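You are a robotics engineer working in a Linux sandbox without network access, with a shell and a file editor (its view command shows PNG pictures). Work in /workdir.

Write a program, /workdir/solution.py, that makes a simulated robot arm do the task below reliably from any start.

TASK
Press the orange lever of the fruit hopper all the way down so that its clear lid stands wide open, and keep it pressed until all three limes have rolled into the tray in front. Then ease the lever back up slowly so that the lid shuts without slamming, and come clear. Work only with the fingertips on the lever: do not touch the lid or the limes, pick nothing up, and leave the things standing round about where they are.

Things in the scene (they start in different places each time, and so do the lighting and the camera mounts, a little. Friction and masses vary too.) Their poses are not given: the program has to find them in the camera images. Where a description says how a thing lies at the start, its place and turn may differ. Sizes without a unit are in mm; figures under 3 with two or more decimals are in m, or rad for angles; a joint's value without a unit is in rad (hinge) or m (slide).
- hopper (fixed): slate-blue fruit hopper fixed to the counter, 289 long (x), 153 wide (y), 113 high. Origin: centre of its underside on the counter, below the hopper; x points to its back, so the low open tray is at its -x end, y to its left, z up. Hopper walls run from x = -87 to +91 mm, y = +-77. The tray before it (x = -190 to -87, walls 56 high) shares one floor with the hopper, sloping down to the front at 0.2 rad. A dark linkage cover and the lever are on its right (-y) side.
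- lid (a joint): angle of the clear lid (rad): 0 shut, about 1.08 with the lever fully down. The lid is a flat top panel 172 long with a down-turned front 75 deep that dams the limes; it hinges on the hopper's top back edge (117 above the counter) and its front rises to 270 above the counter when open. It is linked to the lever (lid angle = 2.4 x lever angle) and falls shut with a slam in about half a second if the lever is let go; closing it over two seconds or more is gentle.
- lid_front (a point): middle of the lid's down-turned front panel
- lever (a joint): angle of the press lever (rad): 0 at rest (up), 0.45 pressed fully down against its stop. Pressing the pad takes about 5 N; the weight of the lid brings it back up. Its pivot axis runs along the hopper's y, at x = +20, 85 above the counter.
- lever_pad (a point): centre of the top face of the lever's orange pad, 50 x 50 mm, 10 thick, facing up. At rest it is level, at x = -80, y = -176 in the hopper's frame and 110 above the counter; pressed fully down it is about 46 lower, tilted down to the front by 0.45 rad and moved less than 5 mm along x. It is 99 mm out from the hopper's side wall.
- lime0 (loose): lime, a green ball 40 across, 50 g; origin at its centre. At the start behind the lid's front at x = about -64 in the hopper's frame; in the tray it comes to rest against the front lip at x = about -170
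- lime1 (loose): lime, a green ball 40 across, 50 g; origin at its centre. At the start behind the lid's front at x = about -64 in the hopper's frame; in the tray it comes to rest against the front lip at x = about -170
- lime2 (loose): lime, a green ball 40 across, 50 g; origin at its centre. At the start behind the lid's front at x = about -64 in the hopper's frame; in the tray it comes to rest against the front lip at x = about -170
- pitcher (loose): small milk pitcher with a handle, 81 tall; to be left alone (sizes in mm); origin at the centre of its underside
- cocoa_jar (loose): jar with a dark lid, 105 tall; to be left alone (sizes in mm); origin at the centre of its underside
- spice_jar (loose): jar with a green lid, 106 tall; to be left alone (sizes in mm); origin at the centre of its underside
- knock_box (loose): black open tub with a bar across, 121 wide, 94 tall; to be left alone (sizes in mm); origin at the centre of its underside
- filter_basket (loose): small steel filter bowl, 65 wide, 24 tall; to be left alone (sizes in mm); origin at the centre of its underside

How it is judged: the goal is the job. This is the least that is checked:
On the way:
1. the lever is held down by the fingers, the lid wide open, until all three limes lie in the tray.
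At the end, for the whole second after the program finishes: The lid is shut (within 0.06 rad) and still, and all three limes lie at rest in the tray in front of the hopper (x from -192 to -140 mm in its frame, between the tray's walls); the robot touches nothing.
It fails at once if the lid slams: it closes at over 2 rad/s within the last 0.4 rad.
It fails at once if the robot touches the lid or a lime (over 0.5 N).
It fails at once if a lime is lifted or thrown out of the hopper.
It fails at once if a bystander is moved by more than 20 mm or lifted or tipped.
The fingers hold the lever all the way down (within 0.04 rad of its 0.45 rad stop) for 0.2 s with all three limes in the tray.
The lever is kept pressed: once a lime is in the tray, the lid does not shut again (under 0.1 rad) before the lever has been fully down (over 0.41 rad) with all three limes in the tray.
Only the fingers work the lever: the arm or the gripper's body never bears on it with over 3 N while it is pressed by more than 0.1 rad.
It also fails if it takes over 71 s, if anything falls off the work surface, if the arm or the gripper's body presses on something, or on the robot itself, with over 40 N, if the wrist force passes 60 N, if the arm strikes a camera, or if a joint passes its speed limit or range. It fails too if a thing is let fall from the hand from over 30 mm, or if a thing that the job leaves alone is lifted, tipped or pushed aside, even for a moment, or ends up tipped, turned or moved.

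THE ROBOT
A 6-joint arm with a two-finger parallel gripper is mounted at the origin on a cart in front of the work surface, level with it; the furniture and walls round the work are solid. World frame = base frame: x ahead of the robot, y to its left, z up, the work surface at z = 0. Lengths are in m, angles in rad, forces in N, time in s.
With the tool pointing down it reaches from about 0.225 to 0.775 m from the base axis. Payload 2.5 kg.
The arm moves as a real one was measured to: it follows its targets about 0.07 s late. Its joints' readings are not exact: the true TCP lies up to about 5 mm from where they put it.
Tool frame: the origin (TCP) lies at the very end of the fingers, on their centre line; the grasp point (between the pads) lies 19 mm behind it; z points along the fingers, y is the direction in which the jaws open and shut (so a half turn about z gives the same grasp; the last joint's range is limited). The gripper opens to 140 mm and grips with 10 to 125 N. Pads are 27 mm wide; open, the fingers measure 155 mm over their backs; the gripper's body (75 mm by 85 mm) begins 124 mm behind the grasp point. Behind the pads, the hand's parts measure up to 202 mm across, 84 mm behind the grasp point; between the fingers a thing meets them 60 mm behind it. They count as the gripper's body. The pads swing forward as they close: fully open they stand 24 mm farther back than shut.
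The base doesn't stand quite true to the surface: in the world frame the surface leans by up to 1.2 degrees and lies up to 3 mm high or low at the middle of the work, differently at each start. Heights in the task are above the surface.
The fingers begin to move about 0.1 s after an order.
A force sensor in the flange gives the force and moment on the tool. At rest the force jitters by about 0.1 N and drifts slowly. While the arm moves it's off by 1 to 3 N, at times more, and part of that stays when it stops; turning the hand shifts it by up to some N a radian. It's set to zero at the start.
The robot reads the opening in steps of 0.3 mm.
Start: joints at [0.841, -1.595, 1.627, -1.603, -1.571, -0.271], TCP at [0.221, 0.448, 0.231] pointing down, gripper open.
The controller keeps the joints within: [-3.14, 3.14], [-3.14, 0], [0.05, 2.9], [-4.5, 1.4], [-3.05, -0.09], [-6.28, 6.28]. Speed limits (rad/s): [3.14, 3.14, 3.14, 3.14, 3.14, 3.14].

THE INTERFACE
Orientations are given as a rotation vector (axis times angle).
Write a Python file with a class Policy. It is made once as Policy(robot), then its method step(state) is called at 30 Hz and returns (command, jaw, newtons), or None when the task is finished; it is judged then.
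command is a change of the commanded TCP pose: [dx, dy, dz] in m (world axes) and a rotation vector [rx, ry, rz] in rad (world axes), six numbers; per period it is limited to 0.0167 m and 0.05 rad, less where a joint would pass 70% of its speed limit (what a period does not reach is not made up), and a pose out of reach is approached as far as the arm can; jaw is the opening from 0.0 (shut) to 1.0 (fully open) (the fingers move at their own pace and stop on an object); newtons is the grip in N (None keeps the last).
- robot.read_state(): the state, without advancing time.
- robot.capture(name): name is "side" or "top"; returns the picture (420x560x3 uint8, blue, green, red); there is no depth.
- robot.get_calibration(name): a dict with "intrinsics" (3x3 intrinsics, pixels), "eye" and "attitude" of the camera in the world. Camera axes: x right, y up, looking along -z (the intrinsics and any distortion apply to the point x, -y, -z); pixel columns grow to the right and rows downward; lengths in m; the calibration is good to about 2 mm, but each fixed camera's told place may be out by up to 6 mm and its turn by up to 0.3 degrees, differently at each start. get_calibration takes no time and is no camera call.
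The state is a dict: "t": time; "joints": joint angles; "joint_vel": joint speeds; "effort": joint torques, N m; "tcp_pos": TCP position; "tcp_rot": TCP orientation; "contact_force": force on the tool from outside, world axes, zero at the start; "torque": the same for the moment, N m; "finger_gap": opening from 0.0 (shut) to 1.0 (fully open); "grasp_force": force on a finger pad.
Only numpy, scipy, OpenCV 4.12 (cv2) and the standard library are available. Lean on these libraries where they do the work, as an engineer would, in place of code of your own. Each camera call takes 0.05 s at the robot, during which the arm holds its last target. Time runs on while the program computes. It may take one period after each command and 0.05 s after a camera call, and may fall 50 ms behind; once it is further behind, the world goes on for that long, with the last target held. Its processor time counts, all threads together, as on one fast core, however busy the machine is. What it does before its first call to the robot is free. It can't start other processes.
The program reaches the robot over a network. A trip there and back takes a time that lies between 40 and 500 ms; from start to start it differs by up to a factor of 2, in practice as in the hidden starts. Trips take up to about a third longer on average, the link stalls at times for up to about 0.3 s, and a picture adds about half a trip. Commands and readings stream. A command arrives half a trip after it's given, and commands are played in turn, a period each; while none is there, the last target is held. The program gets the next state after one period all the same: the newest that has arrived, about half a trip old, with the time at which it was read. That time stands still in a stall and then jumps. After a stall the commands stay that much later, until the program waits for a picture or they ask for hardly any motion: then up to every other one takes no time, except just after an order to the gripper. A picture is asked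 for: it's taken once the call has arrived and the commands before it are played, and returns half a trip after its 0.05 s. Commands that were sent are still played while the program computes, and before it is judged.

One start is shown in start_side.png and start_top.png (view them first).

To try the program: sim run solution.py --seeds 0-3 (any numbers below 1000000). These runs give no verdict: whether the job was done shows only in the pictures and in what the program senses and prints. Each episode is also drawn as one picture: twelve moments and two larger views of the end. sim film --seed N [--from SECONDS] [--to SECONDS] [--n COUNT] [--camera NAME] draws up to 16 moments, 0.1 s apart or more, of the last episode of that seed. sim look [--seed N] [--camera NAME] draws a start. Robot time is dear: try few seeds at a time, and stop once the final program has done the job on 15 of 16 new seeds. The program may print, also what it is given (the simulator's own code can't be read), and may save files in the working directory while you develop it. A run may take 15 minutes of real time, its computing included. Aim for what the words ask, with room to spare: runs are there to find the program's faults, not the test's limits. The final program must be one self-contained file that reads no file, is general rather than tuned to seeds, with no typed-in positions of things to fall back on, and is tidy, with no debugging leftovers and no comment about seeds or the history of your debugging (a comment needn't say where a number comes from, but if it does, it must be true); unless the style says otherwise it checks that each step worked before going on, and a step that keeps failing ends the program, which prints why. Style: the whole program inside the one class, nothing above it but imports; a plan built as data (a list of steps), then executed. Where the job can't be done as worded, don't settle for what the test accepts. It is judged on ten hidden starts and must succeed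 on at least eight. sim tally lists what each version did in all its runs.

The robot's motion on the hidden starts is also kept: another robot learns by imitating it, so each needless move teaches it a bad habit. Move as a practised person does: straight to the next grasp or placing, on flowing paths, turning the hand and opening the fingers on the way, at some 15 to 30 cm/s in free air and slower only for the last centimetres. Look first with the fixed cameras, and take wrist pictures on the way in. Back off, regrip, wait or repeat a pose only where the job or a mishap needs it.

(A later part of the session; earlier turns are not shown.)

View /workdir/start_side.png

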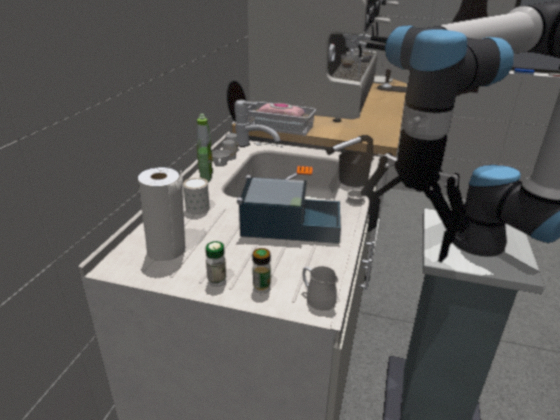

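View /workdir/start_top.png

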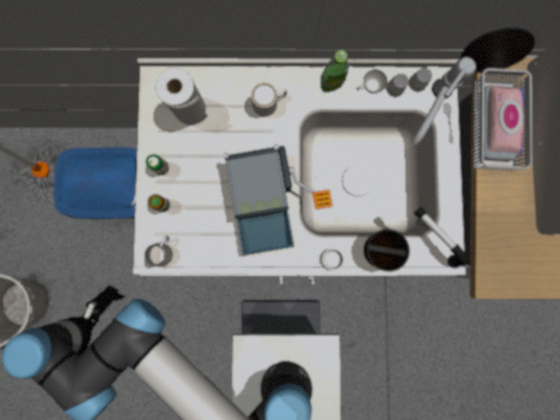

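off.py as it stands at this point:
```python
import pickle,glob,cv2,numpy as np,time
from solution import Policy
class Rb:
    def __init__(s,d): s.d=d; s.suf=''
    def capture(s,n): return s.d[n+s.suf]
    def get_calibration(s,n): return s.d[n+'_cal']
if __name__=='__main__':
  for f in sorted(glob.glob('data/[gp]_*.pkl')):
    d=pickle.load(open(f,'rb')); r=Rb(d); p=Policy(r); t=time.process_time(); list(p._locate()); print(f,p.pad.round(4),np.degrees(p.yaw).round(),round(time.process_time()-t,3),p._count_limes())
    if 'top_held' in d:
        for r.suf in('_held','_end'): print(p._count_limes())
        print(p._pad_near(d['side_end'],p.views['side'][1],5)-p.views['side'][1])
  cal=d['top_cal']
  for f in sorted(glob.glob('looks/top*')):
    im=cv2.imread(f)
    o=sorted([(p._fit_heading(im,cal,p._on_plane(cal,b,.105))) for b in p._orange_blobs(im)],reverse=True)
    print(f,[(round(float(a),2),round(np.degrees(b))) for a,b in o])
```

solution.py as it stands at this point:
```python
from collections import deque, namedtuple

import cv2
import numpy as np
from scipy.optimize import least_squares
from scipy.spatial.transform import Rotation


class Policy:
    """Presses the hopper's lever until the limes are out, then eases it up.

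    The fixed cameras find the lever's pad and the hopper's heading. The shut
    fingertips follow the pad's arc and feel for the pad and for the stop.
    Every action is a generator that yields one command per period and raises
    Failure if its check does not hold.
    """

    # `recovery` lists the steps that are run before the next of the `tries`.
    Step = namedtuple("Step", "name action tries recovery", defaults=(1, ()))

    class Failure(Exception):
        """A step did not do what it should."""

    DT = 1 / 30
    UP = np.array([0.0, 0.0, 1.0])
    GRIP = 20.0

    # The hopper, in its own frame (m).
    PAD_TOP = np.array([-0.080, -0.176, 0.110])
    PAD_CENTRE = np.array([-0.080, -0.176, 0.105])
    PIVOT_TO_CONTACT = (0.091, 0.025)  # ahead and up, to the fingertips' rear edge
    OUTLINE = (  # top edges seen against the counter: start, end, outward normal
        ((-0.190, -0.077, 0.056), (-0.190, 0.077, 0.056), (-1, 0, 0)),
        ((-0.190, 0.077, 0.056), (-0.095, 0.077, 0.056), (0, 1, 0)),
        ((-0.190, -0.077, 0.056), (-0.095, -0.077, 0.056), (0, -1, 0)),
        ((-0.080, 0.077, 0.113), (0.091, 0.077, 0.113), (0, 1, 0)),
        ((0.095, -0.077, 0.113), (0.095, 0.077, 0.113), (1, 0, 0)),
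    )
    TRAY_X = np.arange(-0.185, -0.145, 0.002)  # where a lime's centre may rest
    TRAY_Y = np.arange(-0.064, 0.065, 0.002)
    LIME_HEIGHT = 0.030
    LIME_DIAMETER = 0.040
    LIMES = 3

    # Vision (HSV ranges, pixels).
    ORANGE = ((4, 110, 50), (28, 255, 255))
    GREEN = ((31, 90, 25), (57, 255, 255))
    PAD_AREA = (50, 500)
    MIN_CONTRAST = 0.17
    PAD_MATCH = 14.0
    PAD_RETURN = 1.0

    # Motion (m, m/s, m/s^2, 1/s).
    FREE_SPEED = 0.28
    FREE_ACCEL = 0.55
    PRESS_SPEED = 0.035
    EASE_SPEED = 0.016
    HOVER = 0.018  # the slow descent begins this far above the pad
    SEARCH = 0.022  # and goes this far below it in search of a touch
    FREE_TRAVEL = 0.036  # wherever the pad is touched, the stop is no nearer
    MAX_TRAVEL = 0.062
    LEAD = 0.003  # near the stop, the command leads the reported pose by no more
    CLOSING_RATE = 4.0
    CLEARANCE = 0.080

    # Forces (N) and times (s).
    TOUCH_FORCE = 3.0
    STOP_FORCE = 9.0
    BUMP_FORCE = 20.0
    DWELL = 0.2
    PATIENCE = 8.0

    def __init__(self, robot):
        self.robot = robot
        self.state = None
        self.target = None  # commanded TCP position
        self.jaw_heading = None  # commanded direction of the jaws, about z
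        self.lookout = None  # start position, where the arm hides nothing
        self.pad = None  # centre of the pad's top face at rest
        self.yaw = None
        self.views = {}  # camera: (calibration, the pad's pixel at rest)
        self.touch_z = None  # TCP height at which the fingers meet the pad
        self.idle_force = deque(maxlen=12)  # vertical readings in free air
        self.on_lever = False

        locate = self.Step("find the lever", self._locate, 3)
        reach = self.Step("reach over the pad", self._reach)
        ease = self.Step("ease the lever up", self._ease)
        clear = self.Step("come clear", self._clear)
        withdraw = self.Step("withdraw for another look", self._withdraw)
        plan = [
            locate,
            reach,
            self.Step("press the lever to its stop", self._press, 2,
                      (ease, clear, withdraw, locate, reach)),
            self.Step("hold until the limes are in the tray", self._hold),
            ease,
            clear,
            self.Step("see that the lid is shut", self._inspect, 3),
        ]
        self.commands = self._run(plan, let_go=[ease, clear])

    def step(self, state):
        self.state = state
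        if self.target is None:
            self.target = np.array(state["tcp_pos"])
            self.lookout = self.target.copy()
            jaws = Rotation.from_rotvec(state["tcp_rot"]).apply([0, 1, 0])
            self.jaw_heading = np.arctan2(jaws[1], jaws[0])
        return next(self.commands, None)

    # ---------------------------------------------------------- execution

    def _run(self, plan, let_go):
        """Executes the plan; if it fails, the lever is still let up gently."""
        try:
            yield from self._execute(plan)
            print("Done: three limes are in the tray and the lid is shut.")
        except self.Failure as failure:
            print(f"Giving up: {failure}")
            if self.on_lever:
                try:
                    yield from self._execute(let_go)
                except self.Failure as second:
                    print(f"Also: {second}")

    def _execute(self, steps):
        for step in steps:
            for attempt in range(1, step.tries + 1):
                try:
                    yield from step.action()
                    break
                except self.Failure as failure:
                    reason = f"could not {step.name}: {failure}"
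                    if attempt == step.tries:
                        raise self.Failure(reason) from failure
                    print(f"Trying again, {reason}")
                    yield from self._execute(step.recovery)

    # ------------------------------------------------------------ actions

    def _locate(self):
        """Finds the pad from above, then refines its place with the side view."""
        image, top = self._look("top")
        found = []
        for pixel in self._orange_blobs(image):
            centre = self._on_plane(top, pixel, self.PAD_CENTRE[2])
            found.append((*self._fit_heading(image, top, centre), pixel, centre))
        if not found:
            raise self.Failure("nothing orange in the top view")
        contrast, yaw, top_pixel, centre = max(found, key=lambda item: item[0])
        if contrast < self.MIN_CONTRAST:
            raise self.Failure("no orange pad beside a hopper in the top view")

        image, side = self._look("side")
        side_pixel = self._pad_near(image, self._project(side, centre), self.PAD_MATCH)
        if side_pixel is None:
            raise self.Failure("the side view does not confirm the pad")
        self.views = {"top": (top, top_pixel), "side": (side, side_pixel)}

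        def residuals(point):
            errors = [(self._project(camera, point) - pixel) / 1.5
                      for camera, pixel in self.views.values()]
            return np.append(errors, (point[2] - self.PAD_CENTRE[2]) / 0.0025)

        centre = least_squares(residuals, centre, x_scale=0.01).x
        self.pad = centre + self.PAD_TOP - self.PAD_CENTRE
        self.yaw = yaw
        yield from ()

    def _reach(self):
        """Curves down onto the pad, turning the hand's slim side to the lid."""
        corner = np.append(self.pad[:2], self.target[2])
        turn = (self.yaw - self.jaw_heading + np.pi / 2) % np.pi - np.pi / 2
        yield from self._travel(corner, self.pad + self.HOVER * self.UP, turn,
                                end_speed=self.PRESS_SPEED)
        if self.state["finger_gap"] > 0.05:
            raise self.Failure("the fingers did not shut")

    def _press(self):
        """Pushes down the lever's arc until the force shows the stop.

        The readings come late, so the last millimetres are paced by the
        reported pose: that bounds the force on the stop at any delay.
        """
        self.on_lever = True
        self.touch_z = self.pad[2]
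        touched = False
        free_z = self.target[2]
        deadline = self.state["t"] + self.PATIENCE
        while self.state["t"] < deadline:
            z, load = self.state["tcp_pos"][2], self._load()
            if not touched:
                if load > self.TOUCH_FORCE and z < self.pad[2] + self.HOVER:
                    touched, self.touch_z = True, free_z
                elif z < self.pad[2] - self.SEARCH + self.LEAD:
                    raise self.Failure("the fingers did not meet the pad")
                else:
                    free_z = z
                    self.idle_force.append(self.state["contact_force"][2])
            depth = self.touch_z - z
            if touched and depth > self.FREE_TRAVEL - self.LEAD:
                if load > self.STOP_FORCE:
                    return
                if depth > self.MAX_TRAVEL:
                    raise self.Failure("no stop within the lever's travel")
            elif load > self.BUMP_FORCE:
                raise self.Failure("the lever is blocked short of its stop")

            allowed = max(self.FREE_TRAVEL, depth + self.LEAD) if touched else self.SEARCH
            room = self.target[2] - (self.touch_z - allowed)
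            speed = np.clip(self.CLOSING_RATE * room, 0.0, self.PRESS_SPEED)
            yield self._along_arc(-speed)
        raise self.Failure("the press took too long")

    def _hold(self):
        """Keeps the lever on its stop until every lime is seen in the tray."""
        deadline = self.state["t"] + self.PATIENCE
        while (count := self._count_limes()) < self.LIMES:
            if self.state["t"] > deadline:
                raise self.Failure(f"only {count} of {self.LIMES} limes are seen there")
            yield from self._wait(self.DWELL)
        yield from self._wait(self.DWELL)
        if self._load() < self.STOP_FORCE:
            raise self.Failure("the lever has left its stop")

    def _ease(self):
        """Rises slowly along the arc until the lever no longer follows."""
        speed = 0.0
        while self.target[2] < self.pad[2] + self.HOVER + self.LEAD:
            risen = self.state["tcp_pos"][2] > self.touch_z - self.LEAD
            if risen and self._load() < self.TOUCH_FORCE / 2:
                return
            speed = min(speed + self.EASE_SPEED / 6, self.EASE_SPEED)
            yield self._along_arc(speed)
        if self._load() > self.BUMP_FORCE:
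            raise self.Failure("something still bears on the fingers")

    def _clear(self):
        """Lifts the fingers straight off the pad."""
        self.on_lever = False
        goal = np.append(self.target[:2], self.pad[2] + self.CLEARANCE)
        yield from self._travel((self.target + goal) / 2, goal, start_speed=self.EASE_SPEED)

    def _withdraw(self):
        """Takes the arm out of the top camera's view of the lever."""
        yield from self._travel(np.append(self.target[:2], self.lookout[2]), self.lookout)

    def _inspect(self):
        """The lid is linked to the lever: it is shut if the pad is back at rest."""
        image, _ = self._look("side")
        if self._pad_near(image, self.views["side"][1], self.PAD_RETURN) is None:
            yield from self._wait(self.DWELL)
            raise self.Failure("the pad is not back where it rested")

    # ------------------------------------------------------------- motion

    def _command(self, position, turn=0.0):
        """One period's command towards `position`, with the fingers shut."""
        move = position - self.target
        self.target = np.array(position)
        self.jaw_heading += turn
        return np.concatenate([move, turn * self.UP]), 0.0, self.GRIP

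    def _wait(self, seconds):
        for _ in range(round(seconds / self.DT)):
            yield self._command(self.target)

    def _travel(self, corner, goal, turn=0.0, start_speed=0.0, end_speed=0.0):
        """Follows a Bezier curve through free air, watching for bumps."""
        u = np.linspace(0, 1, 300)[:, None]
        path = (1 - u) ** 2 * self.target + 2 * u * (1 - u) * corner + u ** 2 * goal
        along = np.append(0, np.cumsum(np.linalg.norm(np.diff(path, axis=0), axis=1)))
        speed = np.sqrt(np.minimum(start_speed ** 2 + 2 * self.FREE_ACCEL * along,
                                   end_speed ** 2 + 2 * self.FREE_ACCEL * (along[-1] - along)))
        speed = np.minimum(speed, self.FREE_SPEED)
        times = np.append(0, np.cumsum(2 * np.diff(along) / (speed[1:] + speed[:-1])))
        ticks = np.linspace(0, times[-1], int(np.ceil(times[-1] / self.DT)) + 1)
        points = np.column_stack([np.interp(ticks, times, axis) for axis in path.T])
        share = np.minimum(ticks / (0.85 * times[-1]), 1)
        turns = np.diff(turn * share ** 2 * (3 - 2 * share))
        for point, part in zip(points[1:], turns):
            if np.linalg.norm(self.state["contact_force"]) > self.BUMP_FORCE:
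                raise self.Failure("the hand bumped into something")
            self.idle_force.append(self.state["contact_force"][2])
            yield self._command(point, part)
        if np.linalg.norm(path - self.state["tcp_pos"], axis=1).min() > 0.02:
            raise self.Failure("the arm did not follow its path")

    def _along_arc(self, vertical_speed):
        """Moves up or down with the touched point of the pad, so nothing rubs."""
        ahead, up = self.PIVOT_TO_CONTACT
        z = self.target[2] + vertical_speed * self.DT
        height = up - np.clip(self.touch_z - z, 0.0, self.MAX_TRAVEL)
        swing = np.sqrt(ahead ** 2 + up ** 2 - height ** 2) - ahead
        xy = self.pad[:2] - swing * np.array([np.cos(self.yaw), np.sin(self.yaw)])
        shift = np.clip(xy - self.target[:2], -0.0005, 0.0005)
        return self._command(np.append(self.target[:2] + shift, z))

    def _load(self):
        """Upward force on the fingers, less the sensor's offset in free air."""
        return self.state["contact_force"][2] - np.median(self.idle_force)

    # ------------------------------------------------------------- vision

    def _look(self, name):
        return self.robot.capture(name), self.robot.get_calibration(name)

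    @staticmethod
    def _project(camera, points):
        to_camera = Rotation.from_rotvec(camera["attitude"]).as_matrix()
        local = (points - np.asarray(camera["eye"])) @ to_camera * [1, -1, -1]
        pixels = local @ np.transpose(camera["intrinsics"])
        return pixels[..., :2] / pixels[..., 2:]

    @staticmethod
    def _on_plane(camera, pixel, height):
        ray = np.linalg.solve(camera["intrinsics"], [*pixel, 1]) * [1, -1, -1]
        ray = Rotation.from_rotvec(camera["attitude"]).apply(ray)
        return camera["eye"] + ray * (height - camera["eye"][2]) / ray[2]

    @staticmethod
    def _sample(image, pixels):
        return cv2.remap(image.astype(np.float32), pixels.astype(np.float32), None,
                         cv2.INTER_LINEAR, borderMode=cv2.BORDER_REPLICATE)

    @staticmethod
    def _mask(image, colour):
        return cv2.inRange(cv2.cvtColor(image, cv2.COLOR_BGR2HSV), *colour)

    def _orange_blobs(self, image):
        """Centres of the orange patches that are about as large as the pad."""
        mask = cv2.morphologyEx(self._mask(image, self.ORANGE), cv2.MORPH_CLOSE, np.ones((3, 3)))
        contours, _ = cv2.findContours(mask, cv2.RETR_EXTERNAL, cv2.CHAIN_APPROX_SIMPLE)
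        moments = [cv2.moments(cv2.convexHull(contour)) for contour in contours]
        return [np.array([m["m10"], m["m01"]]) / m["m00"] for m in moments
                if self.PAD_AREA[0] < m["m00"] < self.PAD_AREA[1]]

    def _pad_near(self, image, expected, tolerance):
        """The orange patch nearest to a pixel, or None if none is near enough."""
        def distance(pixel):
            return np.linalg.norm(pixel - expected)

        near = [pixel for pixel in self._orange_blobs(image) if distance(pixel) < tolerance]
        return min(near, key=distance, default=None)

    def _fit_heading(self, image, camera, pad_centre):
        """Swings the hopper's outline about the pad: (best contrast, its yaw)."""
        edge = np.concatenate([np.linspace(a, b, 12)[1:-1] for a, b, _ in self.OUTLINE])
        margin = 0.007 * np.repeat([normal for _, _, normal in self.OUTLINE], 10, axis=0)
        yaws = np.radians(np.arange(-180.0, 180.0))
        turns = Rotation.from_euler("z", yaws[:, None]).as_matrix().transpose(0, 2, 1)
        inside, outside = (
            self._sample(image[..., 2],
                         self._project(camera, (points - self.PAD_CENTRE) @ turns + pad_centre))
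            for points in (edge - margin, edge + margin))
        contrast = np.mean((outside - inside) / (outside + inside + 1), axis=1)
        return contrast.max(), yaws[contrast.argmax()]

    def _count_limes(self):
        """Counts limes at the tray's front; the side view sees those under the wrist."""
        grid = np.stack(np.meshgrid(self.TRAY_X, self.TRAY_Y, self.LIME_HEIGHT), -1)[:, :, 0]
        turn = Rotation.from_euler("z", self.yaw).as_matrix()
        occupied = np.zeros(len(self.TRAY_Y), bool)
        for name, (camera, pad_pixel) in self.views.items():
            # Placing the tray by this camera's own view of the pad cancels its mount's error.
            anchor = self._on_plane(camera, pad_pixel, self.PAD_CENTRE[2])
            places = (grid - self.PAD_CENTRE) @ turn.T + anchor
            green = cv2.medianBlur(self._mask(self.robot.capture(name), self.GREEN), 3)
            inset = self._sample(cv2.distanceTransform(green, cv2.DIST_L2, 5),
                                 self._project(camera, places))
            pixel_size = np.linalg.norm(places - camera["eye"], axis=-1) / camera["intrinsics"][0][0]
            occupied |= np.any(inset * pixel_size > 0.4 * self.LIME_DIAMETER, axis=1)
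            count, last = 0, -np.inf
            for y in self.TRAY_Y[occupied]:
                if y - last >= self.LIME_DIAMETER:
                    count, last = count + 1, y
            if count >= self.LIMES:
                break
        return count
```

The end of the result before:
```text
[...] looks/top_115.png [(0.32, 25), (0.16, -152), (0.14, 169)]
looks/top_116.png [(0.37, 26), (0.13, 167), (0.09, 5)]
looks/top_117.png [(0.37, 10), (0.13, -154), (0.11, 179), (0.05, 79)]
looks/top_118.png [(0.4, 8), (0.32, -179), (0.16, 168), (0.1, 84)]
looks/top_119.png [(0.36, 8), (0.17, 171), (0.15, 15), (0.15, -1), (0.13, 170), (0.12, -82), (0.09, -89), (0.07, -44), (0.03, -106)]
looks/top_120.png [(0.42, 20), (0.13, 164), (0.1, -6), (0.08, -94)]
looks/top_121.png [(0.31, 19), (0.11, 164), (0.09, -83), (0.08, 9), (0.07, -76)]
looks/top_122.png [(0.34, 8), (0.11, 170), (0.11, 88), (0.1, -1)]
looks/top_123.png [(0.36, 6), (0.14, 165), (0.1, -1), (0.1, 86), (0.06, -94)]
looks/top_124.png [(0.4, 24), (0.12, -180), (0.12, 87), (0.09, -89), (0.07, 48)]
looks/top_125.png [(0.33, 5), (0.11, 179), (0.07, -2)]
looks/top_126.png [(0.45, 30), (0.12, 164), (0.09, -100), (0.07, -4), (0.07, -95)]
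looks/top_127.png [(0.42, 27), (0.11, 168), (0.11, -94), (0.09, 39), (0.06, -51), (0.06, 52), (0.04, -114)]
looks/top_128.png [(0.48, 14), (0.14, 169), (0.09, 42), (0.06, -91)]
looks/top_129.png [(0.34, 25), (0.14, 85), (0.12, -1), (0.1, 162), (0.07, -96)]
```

```bash
cd /workdir; python3 - <<'E'
import pickle,glob,cv2,numpy as np
from solution import Policy
p=Policy(None); d=pickle.load(open('data/g_4138997.pkl','rb')); cal=d['top_cal']
for f in sorted(glob.glob('looks/top*')):
    im=cv2.imread(f); m=cv2.morphologyEx(p._mask(im,p.ORANGE),cv2.MORPH_CLOSE,np.ones((3,3)));o=[]
    for c in cv2.findContours(m,0,2)[0]:
        h=cv2.convexHull(c);M=cv2.moments(h)
        if 50<M['m00']<500:
            b=np.array([M['m10'],M['m01']])/M['m00'];P=p._on_plane(cal,b,.105)
            if np.hypot(*P[:2])<.8:
                k=cv2.fillConvexPoly(np.zeros_like(m),h,1)
                o.append((int(b[0]),int(b[1]),int(M['m00']),round(cv2.mean(m,k)[0]/255,2),round(float(p._fit_heading(im,cal,P)[0]),2)))
    print(f,o)
E
```

```text
looks/top_100.png [(512, 224, 194, 0.51, 0.09), (151, 200, 110, 0.46, 0.06), (273, 191, 251, 0.95, 0.28), (472, 185, 67, 0.38, 0.07)]
looks/top_101.png [(539, 272, 133, 0.45, 0.07), (282, 193, 258, 0.94, 0.46), (164, 176, 141, 0.59, 0.12)]
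looks/top_102.png [(490, 271, 61, 0.55, 0.06), (491, 229, 59, 0.58, 0.04), (293, 211, 272, 0.94, 0.32), (155, 179, 123, 0.52, 0.09)]
looks/top_103.png [(293, 183, 279, 0.94, 0.43), (158, 170, 157, 0.59, 0.09)]
looks/top_104.png [(155, 203, 169, 0.58, 0.09), (303, 184, 295, 0.95, 0.42)]
looks/top_105.png [(174, 211, 147, 0.55, 0.09), (305, 186, 282, 0.92, 0.42)]
looks/top_106.png [(141, 214, 161, 0.57, 0.13), (298, 191, 299, 0.94, 0.43)]
looks/top_107.png [(326, 178, 256, 0.93, 0.4), (169, 176, 163, 0.59, 0.12)]
looks/top_108.png [(172, 206, 149, 0.56, 0.08), (328, 187, 297, 0.93, 0.47)]
looks/top_109.png [(310, 192, 282, 0.95, 0.43), (157, 177, 160, 0.59, 0.1)]
looks/top_110.png [(147, 213, 174, 0.6, 0.13), (260, 190, 306, 0.94, 0.41)]
looks/top_111.png [(168, 219, 168, 0.63, 0.08), (290, 196, 281, 0.95, 0.48)]
looks/top_112.png [(313, 216, 287, 0.96, 0.46), (165, 205, 151, 0.64, 0.08)]
looks/top_113.png [(531, 253, 84, 0.57, 0.07), (160, 192, 116, 0.48, 0.06), (308, 192, 255, 0.94, 0.33)]
looks/top_114.png [(158, 211, 160, 0.6, 0.07), (344, 177, 251, 0.94, 0.41)]
looks/top_115.png [(170, 205, 77, 0.39, 0.18), (281, 178, 258, 0.94, 0.34)]
looks/top_116.png [(147, 202, 120, 0.49, 0.07), (303, 184, 263, 0.93, 0.36)]
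looks/top_117.png [(165, 207, 141, 0.58, 0.11), (298, 189, 271, 0.94, 0.4)]
looks/top_118.png [(276, 181, 262, 0.98, 0.45), (157, 167, 153, 0.59, 0.23)]
looks/top_119.png [(542, 283, 114, 0.62, 0.06), (487, 283, 456, 0.36, 0.03), (517, 263, 62, 0.68, 0.12), (515, 222, 165, 0.59, 0.14), (155, 215, 139, 0.53, 0.16), (507, 207, 69, 0.55, 0.16), (279, 181, 264, 0.94, 0.38)]
looks/top_120.png [(162, 182, 141, 0.56, 0.1), (337, 184, 249, 0.94, 0.42)]
looks/top_121.png [(516, 272, 148, 0.49, 0.07), (508, 225, 65, 0.57, 0.09), (298, 180, 268, 0.95, 0.34), (163, 171, 52, 0.57, 0.07)]
looks/top_122.png [(145, 213, 132, 0.49, 0.08), (329, 182, 265, 0.96, 0.35)]
looks/top_123.png [(343, 182, 286, 0.97, 0.37), (152, 170, 172, 0.62, 0.1)]
looks/top_124.png [(156, 222, 165, 0.61, 0.09), (303, 173, 295, 0.95, 0.42)]
looks/top_125.png [(152, 202, 121, 0.53, 0.06), (336, 190, 256, 0.97, 0.36)]
looks/top_126.png [(495, 235, 67, 0.5, 0.09), (150, 210, 161, 0.57, 0.07), (286, 188, 291, 0.94, 0.47)]
looks/top_127.png [(488, 280, 281, 0.42, 0.04), (486, 236, 106, 0.41, 0.06), (310, 182, 279, 0.95, 0.44), (155, 165, 167, 0.6, 0.09)]
looks/top_128.png [(147, 223, 152, 0.56, 0.09), (296, 188, 296, 0.95, 0.5)]
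looks/top_129.png [(146, 209, 180, 0.62, 0.09), (306, 180, 286, 0.93, 0.33)]
```

```bash
cd /workdir; python3 - <<'E'
s=open('solution.py').read()
def rep(a,b):
    global s
    assert s.count(a)==1,a
    s=s.replace(a,b)
a=s.index('        """Centres of the orange patches'); b=s.index('    def _pad_near')
s=s[:a]+'''        """Centres of the solid orange patches that are about as large as the pad."""
        mask = cv2.morphologyEx(self._mask(image, self.ORANGE), cv2.MORPH_CLOSE, np.ones((3, 3)))
        centres = []
        for contour in cv2.findContours(mask, cv2.RETR_EXTERNAL, cv2.CHAIN_APPROX_SIMPLE)[0]:
            hull = cv2.convexHull(contour)
            moments = cv2.moments(hull)
            if self.PAD_AREA[0] < moments["m00"] < self.PAD_AREA[1]:
                inside = cv2.fillConvexPoly(np.zeros_like(mask), hull, 1)
                if cv2.mean(mask, inside)[0] / 255 > self.PAD_FILL:
                    centres.append(np.array([moments["m10"], moments["m01"]]) / moments["m00"])
        return centres

'''+s[b:]
rep("    MIN_CONTRAST = 0.17\n","    PAD_FILL = 0.78\n    MIN_CONTRAST = 0.15\n")
a=s.index('    def _press(self):'); b=s.index('    def _hold')
s=s[:a]+'''    def _touch(self):
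        """Keeps descending until the pad is felt, and notes its height."""
        self.on_lever = True
        self.touch_z = self.pad[2]
        free_z = self.pad[2] + self.HOVER
        deadline = self.state["t"] + self.PATIENCE
        while self.state["t"] < deadline:
            z = self.state["tcp_pos"][2]
            if z < self.pad[2] + self.HOVER and self._load() > self.TOUCH_FORCE:
                self.touch_z = free_z
                return
            if z < self.pad[2] - self.SEARCH + self.LEAD:
                break
            free_z = min(free_z, z)
            self.idle_force.append(self.state["contact_force"][2])
            yield self._descend(self.SEARCH)
        raise self.Failure("the fingers met nothing")

    def _press(self):
        """Pushes down the lever's arc until the force shows the stop.

        The readings come late, so the last millimetres are paced by the
        reported pose: that bounds the force on the stop at any delay.
        """
        deadline = self.state["t"] + self.PATIENCE
        while self.state["t"] < deadline:
            depth = self.touch_z - self.state["tcp_pos"][2]
            if depth < self.FREE_TRAVEL - self.LEAD:
                if self._load() > self.BUMP_FORCE:
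                    raise self.Failure("it is blocked on the way")
            elif self._load() > self.STOP_FORCE:
                return
            elif depth > self.MAX_TRAVEL:
                break
            yield self._descend(max(self.FREE_TRAVEL, depth + self.LEAD))
        raise self.Failure("no stop was felt")

'''+s[b:]
rep('''    def _along_arc(''','''    def _descend(self, depth):
        """One period of pressing, slowing as the command nears `depth`."""
        room = self.target[2] - (self.touch_z - depth)
        return self._along_arc(-np.clip(self.CLOSING_RATE * room, 0.0, self.PRESS_SPEED))

    def _along_arc(''')
rep('''            self.Step("press the lever to its stop", self._press, 2,
                      (ease, clear, withdraw, locate, reach)),
            self.Step("hold until the limes are in the tray", self._hold),
''','''            self.Step("touch the pad", self._touch, 2, (ease, clear, withdraw, locate, reach)),
            press,
            self.Step("hold until the limes are in the tray", self._hold, 2, (press,)),
''')
rep('''        ease = self.Step(''','''        press = self.Step("press the lever to its stop", self._press)
        ease = self.Step(''')
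open('solution.py','w').write(s)
E
python3 off.py | cut -c1-100 | head -50
cat > wrap.txt <<'E'

import pickle
_P=Policy
class _Rb:
    def __init__(s,r): s.r=r; s.pics=[]
    def capture(s,n):
        im=s.r.capture(n); s.pics.append((n,im)); return im
    def get_calibration(s,n): return s.r.get_calibration(n)
class Policy(_P):
    def __init__(s,r):
        s.log=[]; s.ph=''; super().__init__(_Rb(r))
    def _execute(s,steps):
        for st in steps:
            s.ph=st.name
            yield from super()._execute([st])
    def step(s,st):
        c=super().step(st); s.log.append((s.ph,st,s.target.copy()))
        if c is None:
            k=int(s.views['top'][0]['eye'][0]*1e7)
            pickle.dump(dict(log=s.log,pics=s.robot.pics,pad=s.pad,yaw=s.yaw,views=s.views,touch=s.touch_z),open(f'/workdir/data/r_{k}.pkl','wb'))
            z=min(l[1]['tcp_pos'][2] for l in s.log); T={}
            for l in s.log: T.setdefault(l[0].split()[0],round(l[1]['t'],1))
            print(k,s.pad.round(3),round(np.degrees(s.yaw)),'touch %.1f travel %.1f'%((s.touch_z-s.pad[2])*1e3,(s.touch_z-z)*1e3),T,[n for n,_ in s.robot.pics])
        return c
E
python3 - <<'E'
import pickle,glob,cv2,numpy as np,itertools
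from off import *
for f in glob.glob('data/p_*'):
    d=pickle.load(open(f,'rb')); r=Rb(d); p=Policy(r); list(p._locate()); r.suf='_x'
    from scipy.spatial.transform import Rotation as R
    out=[]
    for keep in itertools.product((0,1),repeat=3):
        res=[]
        for blind in(0,1):
            for n,(c,px) in p.views.items():
                im=d[n+'_held'].copy(); im[p._mask(im,p.GREEN)>0]=(80,70,50)
                for y,k in zip((-.046,0,.046),keep):
                    if k and not(blind and n=='top'):
                        P=R.from_euler('z',p.yaw).apply(np.array([-.17,y,.03])-p.PAD_CENTRE)+p._on_plane(c,px,.105)
                        rad=.0205*c['intrinsics'][0,0]/np.linalg.norm(P-c['eye'])
                        cv2.circle(im,tuple((p._project(c,P)*16).astype(int)),int(rad*16),(10,120,80),-1,8,4)
                d[n+'_x']=im
            res.append(p._count_limes())
        out.append((sum(keep),res))
    print(out)
E
cat solution.py wrap.txt > dbg.py; sim run dbg.py --seeds 1-3
```

```text
data/g_3865373.pkl [ 0.5508 -0.0429  0.1104] 18.0 0.037 0
data/g_3903299.pkl [ 0.5962 -0.0113  0.1097] 10.0 0.03 0
data/g_3944427.pkl [ 0.5307 -0.0186  0.1083] 4.0 0.031 0
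data/g_4014380.pkl [ 0.547  -0.008   0.1101] 8.0 0.036 0
data/g_4138997.pkl [0.5142 0.0021 0.1086] 2.0 0.043 0
data/g_4179300.pkl [ 0.5564 -0.1019  0.11  ] 12.0 0.029 0
data/g_4317826.pkl [0.5898 0.0052 0.1099] 4.0 0.03 0
data/g_4363527.pkl [ 0.5716 -0.0127  0.1108] 28.0 0.034 0
data/p_4138997.pkl [0.5142 0.0021 0.1086] 2.0 0.026 0
3
3
[0.04269885 0.03814284]
data/p_4363527.pkl [ 0.5716 -0.0127  0.1108] 28.0 0.031 0
3
3
[0.16282176 0.08356808]
looks/top_100.png [(0.25, 3), (0.08, 163)]
looks/top_101.png [(0.44, 17), (0.14, 164), (0.1, -93)]
looks/top_102.png [(0.29, 12), (0.12, 170)]
looks/top_103.png [(0.4, 26), (0.14, 169), (0.11, -91)]
looks/top_104.png [(0.44, 5), (0.11, 178), (0.06, -91)]
looks/top_105.png [(0.39, 18), (0.14, 170), (0.09, -90)]
looks/top_106.png [(0.42, 14), (0.16, 167), (0.04, -88)]
looks/top_107.png [(0.38, 24), (0.13, -178), (0.09, -89)]
looks/top_108.png [(0.44, 10), (0.16, 168), (0.08, -91)]
looks/top_109.png [(0.43, 10), (0.15, 167), (0.07, -90)]
looks/top_110.png [(0.38, 15), (0.14, 161), (0.1, 85), (0.07, -91)]
looks/top_111.png [(0.47, 21), (0.13, 170), (0.1, 86), (0.04, 107)]
looks/top_112.png [(0.43, 2), (0.17, 169), (0.11, 87), (0.07, -89)]
looks/top_113.png [(0.3, 17), (0.1, 163)]
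looks/top_114.png [(0.39, 20), (0.15, 168), (0.08, -93)]
looks/top_115.png [(0.32, 25), (0.14, 169)]
looks/top_116.png [(0.37, 26), (0.13, 167)]
looks/top_117.png [(0.37, 10), (0.11, 179), (0.05, 79)]
looks/top_118.png [(0.4, 8), (0.16, 168), (0.1, 84)]
looks/top_119.png [(0.36, 8), (0.13, 170), (0.09, -89)]
looks/top_120.png [(0.42, 20), (0.13, 164), (0.08, -94)]
looks/top_121.png [(0.31, 19), (0.11, 164)]
looks/top_122.png [(0.34, 8), (0.11, 170)]
looks/top_123.png [(0.36, 6), (0.14, 165), (0.06, -94)]
looks/top_124.png [(0.4, 24), (0.12, -180), (0.09, -89)]
looks/top_125.png [(0.33, 5), (0.11, 179)]
looks/top_126.png [(0.45, 30), (0.12, 164), (0.07, -95)]
looks/top_127.png [(0.42, 27), (0.11, 168), (0.06, 52)]
looks/top_128.png [(0.48, 14), (0.14, 169), (0.06, -91)]
looks/top_129.png [(0.34, 25), (0.1, 162), (0.07, -96)]
[(0, [0, 0]), (1, [1, 1]), (1, [1, 1]), (2, [2, 2]), (1, [1, 1]), (2, [2, 2]), (2, [2, 2]), (3, [3, 3])]
[(0, [0, 0]), (1, [1, 1]), (1, [1, 1]), (2, [2, 2]), (1, [1, 1]), (2, [2, 2]), (2, [2, 2]), (3, [3, 3])]
seed 1: ran (14.18 s)
  peaks (forces smoothed over 0.04 s; joint_speed as a share of its limit): {'wrist_N': 27.28, 'joint_speed': 0.4}
  printed:
    Done: three limes are in the tray and the lid is shut.
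    4363527 [ 0.572 -0.013  0.111] 28 touch 2.6 travel 45.9 {'reach': 0.0, 'touch': 3.3, 'press': 4.0, 'hold': 7.4, 'ease': 8.3, 'come': 11.6, 'see': 12.4} ['top', 'side', 'top', 'side', 'side']
seed 2: ran (12.93 s)
  peaks (forces smoothed over 0.04 s; joint_speed as a share of its limit): {'wrist_N': 27.61, 'joint_speed': 0.32}
  printed:
    Done: three limes are in the tray and the lid is shut.
    3944427 [ 0.531 -0.019  0.108] 4 touch 3.2 travel 41.9 {'reach': 0.0, 'touch': 3.2, 'press': 4.0, 'hold': 6.7, 'ease': 7.3, 'come': 10.4, 'see': 11.1} ['top', 'side', 'top', 'side']
seed 3: ran (13.79 s)
  peaks (forces smoothed over 0.04 s; joint_speed as a share of its limit): {'wrist_N': 24.77, 'joint_speed': 0.36}
  printed:
    Done: three limes are in the tray and the lid is shut.
    3865373 [ 0.551 -0.043  0.11 ] 18 touch 0.3 travel 45.6 {'reach': 0.0, 'touch': 3.3, 'press': 4.1, 'hold': 7.4, 'ease': 8.0, 'come': 11.3, 'see': 12.1} ['top', 'side', 'top', 'side']
seed 1 drawn, picture: /workdir/pics/film_13_1.png
seed 2 drawn, picture: /workdir/pics/film_13_2.png
seed 3 drawn, picture: /workdir/pics/film_13_3.png
3 run
```

```bash
cd /workdir; python3 - <<'E'
import pickle,numpy as np
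d=pickle.load(open('data/r_4363527.pkl','rb'));L=d['log']
for i in range(4,len(L),4):
    ph,st,p=L[i]; v=np.linalg.norm(p-L[i-1][2])*30e3
    print(ph[:6],f"{st['t']:.2f} v {v:.0f} cmd {1000*(p[2]-d['pad'][2]):.1f}",np.round((st['tcp_pos']-d['pad'])*1000,1),np.round(st['contact_force'],1),round(st['grasp_force'],1))
E
sim film --seed 1 --from 3 --to 12.5 --n 12
```

View /workdir/pics/film_13_3.png

```text
reach  0.79 v 78 cmd 120.4 [-350.1  461.   120.4] [-0.   0.2  0. ] 0.0
reach  0.93 v 156 cmd 120.3 [-350.1  460.9  120.4] [-0.5  0.7 -0. ] 0.0
reach  1.06 v 228 cmd 120.2 [-347.9  458.   120.4] [-0.7  0.6 -0.2] 0.0
reach  1.19 v 279 cmd 119.8 [-340.6  448.4  120.3] [-0.9  1.3 -0.5] 0.0
reach  1.32 v 279 cmd 119.1 [-327.1  430.7  120.3] [-0.1  1.5  0.2] 0.0
reach  1.46 v 279 cmd 118.1 [-307.8  405.3  120. ] [ 0.3  2.1 -0.6] 0.0
reach  1.59 v 279 cmd 116.7 [-285.3  375.8  119.5] [-0.   2.1 -0.7] 0.0
reach  1.73 v 279 cmd 115.0 [-262.8  346.1  118.6] [ 0.1  1.1 -0. ] 0.0
reach  1.86 v 279 cmd 112.8 [-240.3  316.5  117.4] [0.6 2.  1.8] 0.0
reach  1.99 v 279 cmd 110.0 [-217.8  286.9  115.9] [0.8 2.1 0.1] 0.0
reach  2.12 v 279 cmd 106.6 [-195.3  257.3  113.9] [0.8 3.  0.2] 0.0
reach  2.25 v 279 cmd 102.3 [-174.2  229.5  111.5] [ 2.5  3.  -0.5] 0.0
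reach  2.39 v 279 cmd 97.0 [-150.4  198.1  108.3] [2.1 3.  0.8] 0.0
reach  2.52 v 279 cmd 90.3 [-128.   168.7  104.4] [1.3 3.7 0.7] 0.0
reach  2.65 v 279 cmd 81.5 [-107.   141.1  100. ] [1.9 3.5 0.8] 0.0
reach  2.79 v 279 cmd 69.3 [-83.4 110.   93.6] [1.5 3.7 0.9] 0.0
reach  2.92 v 226 cmd 52.9 [-62.7  82.8  86.4] [ 1.2  3.2 -0.1] 0.0
reach  3.05 v 153 cmd 35.2 [-41.1  54.3  76.2] [ 1.7  2.9 -0.1] 0.0
reach  3.19 v 80 cmd 21.5 [-19.8  26.1  60.8] [ 2.7  2.8 -0.4] 0.0
touch  3.32 v 35 cmd 15.7 [-6.9  9.  44.3] [2.1 3.2 0.1] 0.0
touch  3.46 v 35 cmd 11.0 [-0.9  0.9 26.8] [2.1 2.9 0.2] 0.0
touch  3.58 v 35 cmd 6.3 [-0.2 -0.  18. ] [ 1.7  3.8 -0.7] 0.0
touch  3.72 v 35 cmd 1.7 [ 0.  -0.  13.4] [1.8 3.7 0.1] 0.0
touch  3.86 v 36 cmd -3.0 [ 0.  -0.   8.5] [1.7 3.8 0.2] 0.0
touch  3.99 v 36 cmd -7.7 [-0.   0.   3.8] [1.3 3.6 0.2] 0.0
press  4.12 v 35 cmd -12.3 [-0.3 -0.2 -0.6] [-1.1  3.5  6.2] 3.1
press  4.26 v 35 cmd -17.0 [-1.1 -0.7 -5.1] [-1.1  3.6  6.9] 3.3
press  4.39 v 35 cmd -21.7 [-2.  -1.1 -9.8] [0.1 4.8 6.2] 2.9
press  4.53 v 33 cmd -26.3 [ -2.5  -1.4 -14.4] [0.9 4.9 5.8] 2.8
press  4.66 v 19 cmd -29.4 [ -2.8  -1.5 -19.1] [0.3 4.  5.6] 2.8
press  4.78 v 10 cmd -31.1 [ -2.9  -1.6 -23.5] [-0.1  4.1  5.3] 2.7
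press  4.92 v 6 cmd -32.1 [ -2.8  -1.5 -27.8] [-0.4  3.9  4.3] 2.3
press  5.06 v 3 cmd -32.6 [ -2.7  -1.4 -30.2] [-0.4  4.1  4.5] 2.1
press  5.19 v 6 cmd -33.3 [ -2.6  -1.4 -31.5] [-0.4  4.1  4.6] 2.1
press  5.33 v 6 cmd -34.0 [ -2.6  -1.3 -32.2] [-0.5  4.1  4.4] 2.0
press  5.45 v 5 cmd -34.7 [ -2.5  -1.3 -32.7] [-0.7  3.8  4.2] 2.0
press  5.59 v 5 cmd -35.4 [ -2.5  -1.3 -33.5] [-0.7  4.   4. ] 2.0
press  5.72 v 5 cmd -36.1 [ -2.4  -1.2 -34.2] [-1.   3.8  3.8] 2.0
press  5.85 v 5 cmd -36.8 [ -2.3  -1.2 -34.9] [-0.9  3.6  3.8] 1.9
press  5.98 v 5 cmd -37.5 [ -2.2  -1.2 -35.6] [-1.5  3.5  3.7] 1.9
press  6.12 v 5 cmd -38.2 [ -2.2  -1.1 -36.3] [-0.9  3.8  3.4] 1.9
press  6.26 v 5 cmd -38.9 [ -2.1  -1.1 -37.1] [-1.4  3.9  3.3] 1.9
press  6.38 v 5 cmd -39.6 [ -2.   -1.  -37.7] [-1.6  3.7  3.1] 1.8
press  6.53 v 5 cmd -40.3 [ -1.9  -1.  -38.5] [-0.8  3.3  3.1] 1.8
press  6.65 v 5 cmd -41.0 [ -1.8  -0.9 -39.2] [-0.9  3.7  3.2] 1.8
press  6.79 v 6 cmd -41.7 [ -1.7  -0.9 -39.9] [-0.7  3.5  3. ] 1.8
press  6.92 v 6 cmd -42.5 [ -1.6  -0.8 -40.6] [-0.8  3.7  2.9] 1.7
press  7.05 v 5 cmd -43.2 [ -1.5  -0.7 -41.3] [-0.5  3.2  2.6] 1.7
press  7.18 v 5 cmd -43.9 [ -1.4  -0.7 -42. ] [-1.4  3.1  2.5] 1.7
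press  7.33 v 5 cmd -44.6 [ -1.2  -0.6 -42.6] [-3.6  3.4  8.8] 4.8
hold u 8.24 v 0 cmd -44.6 [ -0.6  -0.5 -43.3] [-11.3   4.3  24.4] 13.1
ease t 8.38 v 5 cmd -44.3 [ -0.6  -0.5 -43.3] [-11.3   4.4  24.4] 13.1
ease t 8.49 v 16 cmd -42.7 [ -0.6  -0.5 -43.3] [-10.9   4.4  24.3] 13.1
ease t 8.64 v 16 cmd -40.6 [ -0.7  -0.6 -43.2] [-10.8   4.2  23.3] 12.6
ease t 8.78 v 16 cmd -38.5 [ -1.   -0.7 -42.7] [-5.6  3.4  9.9] 5.9
ease t 8.91 v 16 cmd -36.3 [ -1.5  -0.8 -41.4] [-1.1  2.8  1.5] 1.2
ease t 9.04 v 16 cmd -34.2 [ -1.8  -0.9 -39.4] [-0.4  3.1  1.5] 1.4
ease t 9.18 v 16 cmd -32.1 [ -2.1  -1.1 -37.3] [-0.1  3.1  2.3] 1.5
ease t 9.31 v 16 cmd -29.9 [ -2.3  -1.2 -35.1] [-0.3  4.   2.2] 1.6
ease t 9.44 v 16 cmd -27.8 [ -2.5  -1.3 -32.9] [-0.3  3.5  2.6] 1.7
ease t 9.57 v 16 cmd -25.7 [ -2.7  -1.4 -30.8] [0.2 4.1 3.2] 1.7
ease t 9.71 v 16 cmd -23.5 [ -2.8  -1.5 -28.6] [0.3 4.2 3.3] 1.8
ease t 9.84 v 16 cmd -21.4 [ -2.9  -1.5 -26.4] [0.  3.9 3.4] 1.9
ease t 9.97 v 16 cmd -19.3 [ -2.9  -1.6 -24.3] [0.1 4.  2.9] 1.9
ease t 10.11 v 16 cmd -17.1 [ -2.9  -1.6 -22.1] [0.4 4.1 4. ] 2.0
ease t 10.24 v 16 cmd -15.0 [ -2.8  -1.5 -20. ] [0.9 4.2 3.7] 2.0
ease t 10.38 v 16 cmd -12.9 [ -2.7  -1.5 -17.8] [1.1 4.5 3.9] 2.0
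ease t 10.51 v 16 cmd -10.7 [ -2.6  -1.4 -15.6] [1.7 5.  4.1] 2.1
ease t 10.64 v 16 cmd -8.6 [ -2.4  -1.3 -13.5] [1.4 4.6 3.8] 2.1
ease t 10.77 v 16 cmd -6.5 [ -2.2  -1.2 -11.5] [1.5 4.7 3.8] 2.1
ease t 10.91 v 16 cmd -4.3 [-1.9 -1.1 -9.2] [2.  5.1 4. ] 2.1
ease t 11.03 v 16 cmd -2.2 [-1.7 -0.9 -7.2] [2.  5.2 4.1] 2.1
ease t 11.18 v 16 cmd -0.1 [-1.3 -0.7 -4.9] [2.1 4.9 4.2] 2.1
ease t 11.29 v 17 cmd 2.1 [-1.  -0.5 -3. ] [2.4 4.6 3.9] 2.1
ease t 11.44 v 16 cmd 4.2 [-0.5 -0.3 -0.6] [2.5 4.5 3.8] 2.1
ease t 11.57 v 16 cmd 6.3 [-0.  -0.1  1.5] [2.4 4.5 3.4] 2.0
come c 11.71 v 57 cmd 10.9 [-0.   0.   3.3] [ 1.8  3.3 -0.7] 0.0
come c 11.84 v 124 cmd 24.1 [-0.   0.   5.3] [ 1.6  2.9 -0. ] 0.0
come c 11.97 v 188 cmd 46.2 [-0.1  0.   8. ] [ 1.9  3.1 -0.8] 0.0
come c 12.11 v 126 cmd 66.3 [-0.2  0.  17. ] [ 1.9  3.7 -1.7] 0.0
come c 12.24 v 59 cmd 77.5 [-0.2  0.  35. ] [ 1.9  3.8 -0.6] 0.0
see th 12.38 v 0 cmd 80.0 [ 0.1 -0.  58. ] [1.6 3.3 0.2] 0.0
picture: /workdir/pics/part_0_1.png
```

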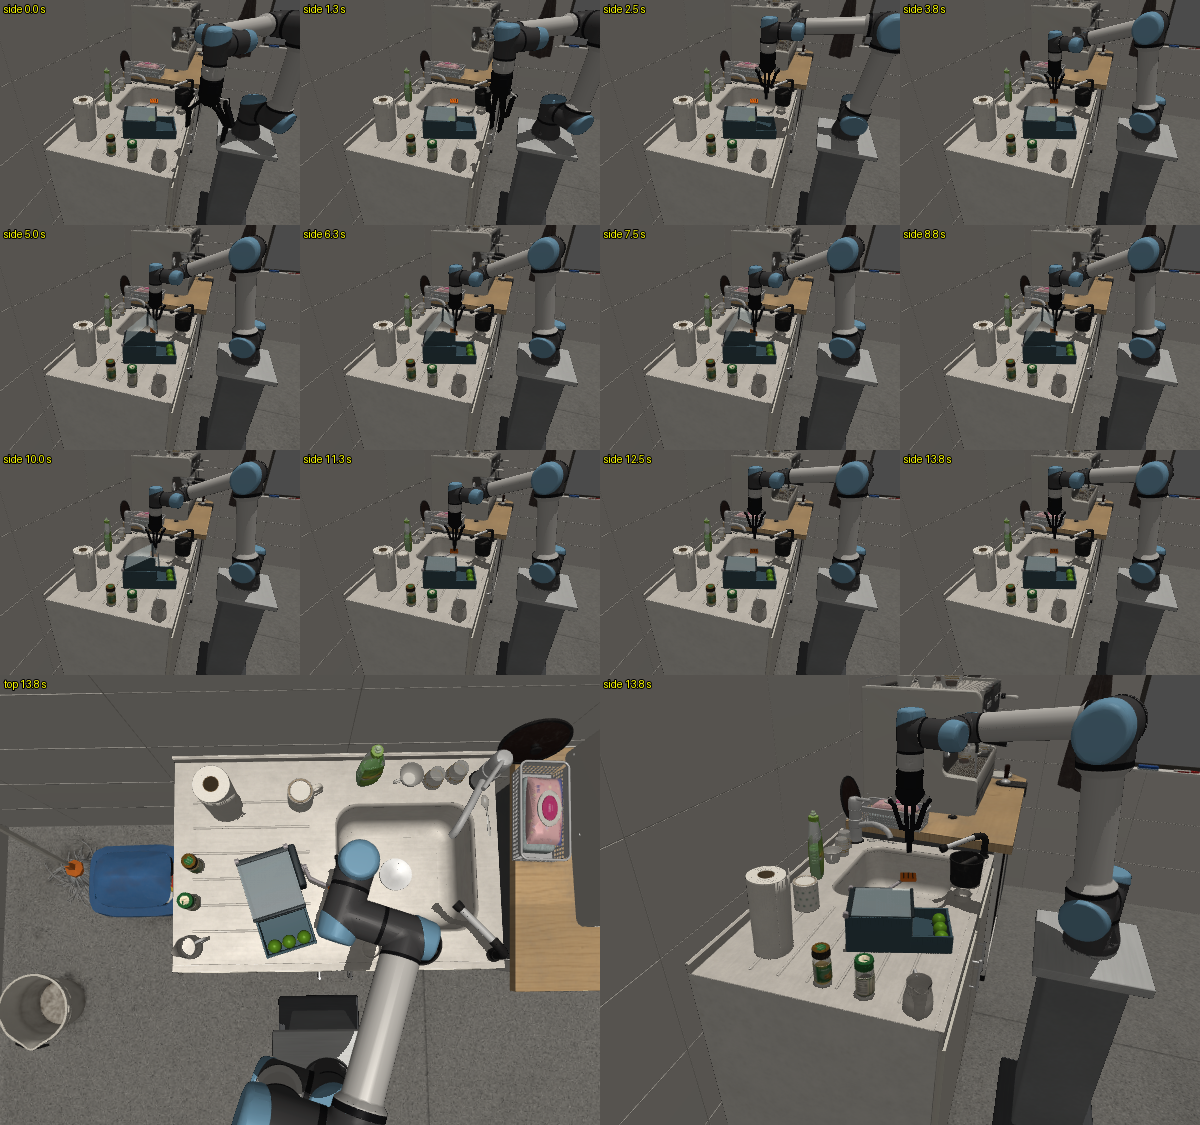

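```bash
cd /workdir; sed -i 's/STOP_FORCE = 9.0/STOP_FORCE = 10.5/; s/PATIENCE = 8.0/PATIENCE = 12.0/; s/        yield from ()$/        yield from ()  # looking needs no motion/' solution.py
cat solution.py wrap.txt > dbg.py
cat dbg.py - > miss.py <<'E'
    def _locate(s):
        yield from super()._locate()
        if not hasattr(s,'once'):
            s.once=1; s.pad=s.pad+0.06*np.array([np.sin(s.yaw),-np.cos(s.yaw),0])
E
for s in 100 111 114 123; do sim run dbg.py --seeds $s; done; sim run miss.py --seeds 4
cat > an.py <<'E'
import pickle,glob,numpy as np,cv2,os
rows=[]
for f in sorted(glob.glob('data/r_*.pkl'),key=os.path.getmtime):
    d=pickle.load(open(f,'rb'));L=d['log']
    g=lambda n:np.array([[s['t'],(d['touch']-s['tcp_pos'][2])*1e3,s['contact_force'][2],s['grasp_force']] for ph,s,p in L if ph.startswith(n)])
    t,p,e=g('touch'),g('press'),g('ease'); b=np.median(t[-12:,2]); D=max(e[:,1])
    e=e[e[:,0]>p[-1,0]]; m=(e[:,1]>3)&(e[:,1]<D-1.5); q=(p[:,1]>33)&(p[:,1]<D-2)
    print(f,'free dev %.1f first load %.1f, max before stop %.1f, ease min finger force %.1f, closing %.2fs, max up speed %.0f'%(abs(t[-15:,2]-b).max(),p[0,2]-b,p[q,2].max()-b,e[m,3].min(),np.ptp(e[m,0]),np.max(-(e[3:,1]-e[:-3,1])/np.maximum(e[3:,0]-e[:-3,0],.05))))
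    top=[im for n,im in d['pics'] if n=='top'][-1]
    rows.append(cv2.resize(top[130:290,190:370],None,fx=2,fy=2,interpolation=cv2.INTER_CUBIC))
cv2.imwrite('m.png',np.vstack([np.hstack(rows[:4]),np.hstack(rows[4:8])]))
E
python3 an.py
```

View /workdir/m.png

```text
seed 100: ran (12.92 s)
  peaks (forces smoothed over 0.04 s; joint_speed as a share of its limit): {'wrist_N': 24.87, 'joint_speed': 0.31}
  printed:
    Done: three limes are in the tray and the lid is shut.
    3976155 [0.569 0.033 0.109] 3 touch 3.8 travel 44.6 {'reach': 0.0, 'touch': 3.1, 'press': 3.8, 'hold': 6.7, 'ease': 7.3, 'come': 10.5, 'see': 11.2} ['top', 'side', 'top', 'side']
seed 100 drawn, picture: /workdir/pics/film_14_100.png
1 run
seed 111: ran (13.9 s)
  peaks (forces smoothed over 0.04 s; joint_speed as a share of its limit): {'wrist_N': 26.83, 'joint_speed': 0.37}
  printed:
    Done: three limes are in the tray and the lid is shut.
    4225362 [0.564 0.018 0.111] 20 touch 5.6 travel 45.4 {'reach': 0.0, 'touch': 3.1, 'press': 3.8, 'hold': 7.4, 'ease': 8.0, 'come': 11.4, 'see': 12.1} ['top', 'side', 'top', 'side']
seed 111 drawn, picture: /workdir/pics/film_15_111.png
1 run
seed 114: ran (15.07 s)
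  peaks (forces smoothed over 0.04 s; joint_speed as a share of its limit): {'wrist_N': 22.55, 'joint_speed': 0.36}
  printed:
    Done: three limes are in the tray and the lid is shut.
    3849382 [ 0.6   -0.146  0.11 ] 22 touch 6.1 travel 47.9 {'reach': 0.0, 'touch': 3.7, 'press': 4.4, 'hold': 8.5, 'ease': 9.1, 'come': 12.5, 'see': 13.2} ['top', 'side', 'top', 'side']
seed 114 drawn, picture: /workdir/pics/film_16_114.png
1 run
seed 123: ran (14.34 s)
  peaks (forces smoothed over 0.04 s; joint_speed as a share of its limit): {'wrist_N': 26.95, 'joint_speed': 0.32}
  printed:
    Done: three limes are in the tray and the lid is shut.
    4076373 [ 0.584 -0.145  0.111] 7 touch 3.2 travel 44.1 {'reach': 0.0, 'touch': 3.8, 'press': 4.6, 'hold': 7.8, 'ease': 8.5, 'come': 11.7, 'see': 12.4} ['top', 'side', 'top', 'side']
seed 123 drawn, picture: /workdir/pics/film_17_123.png
1 run
seed 4: ran (25.24 s)
  peaks (forces smoothed over 0.04 s; joint_speed as a share of its limit): {'wrist_N': 27.36, 'joint_speed': 0.3}
  printed:
    Trying again, could not touch the pad: the fingers met nothing
    Done: three limes are in the tray and the lid is shut.
    4317826 [0.59  0.005 0.11 ] 4 touch 6.7 travel 46.6 {'reach': 0.0, 'touch': 3.6, 'ease': 5.3, 'come': 7.0, 'withdraw': 7.7, 'press': 14.9, 'hold': 18.6, 'see': 23.3} ['top', 'side', 'top', 'side', 'top', 'side']
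seed 4 drawn, picture: /workdir/pics/film_18_4.png
1 run
data/r_3865373.pkl free dev 0.7 first load 7.2, max before stop 3.5, ease min finger force 0.6, closing 2.53s, max up speed 16
data/r_3944427.pkl free dev 0.8 first load 5.9, max before stop 3.9, ease min finger force 1.1, closing 2.27s, max up speed 16
data/r_4363527.pkl free dev 0.8 first load 8.7, max before stop 4.6, ease min finger force 1.2, closing 2.53s, max up speed 16
data/r_3976155.pkl free dev 1.4 first load 3.7, max before stop 3.1, ease min finger force 0.8, closing 2.47s, max up speed 16
data/r_4225362.pkl free dev 0.8 first load 5.3, max before stop 3.2, ease min finger force 0.7, closing 2.60s, max up speed 16
data/r_3849382.pkl free dev 0.6 first load 6.6, max before stop 3.4, ease min finger force 0.6, closing 2.71s, max up speed 16
data/r_4076373.pkl free dev 1.2 first load 5.1, max before stop 3.8, ease min finger force 1.2, closing 2.39s, max up speed 16
data/r_4317826.pkl free dev 0.8 first load 7.6, max before stop 3.8, ease min finger force 1.0, closing 2.57s, max up speed 16
```

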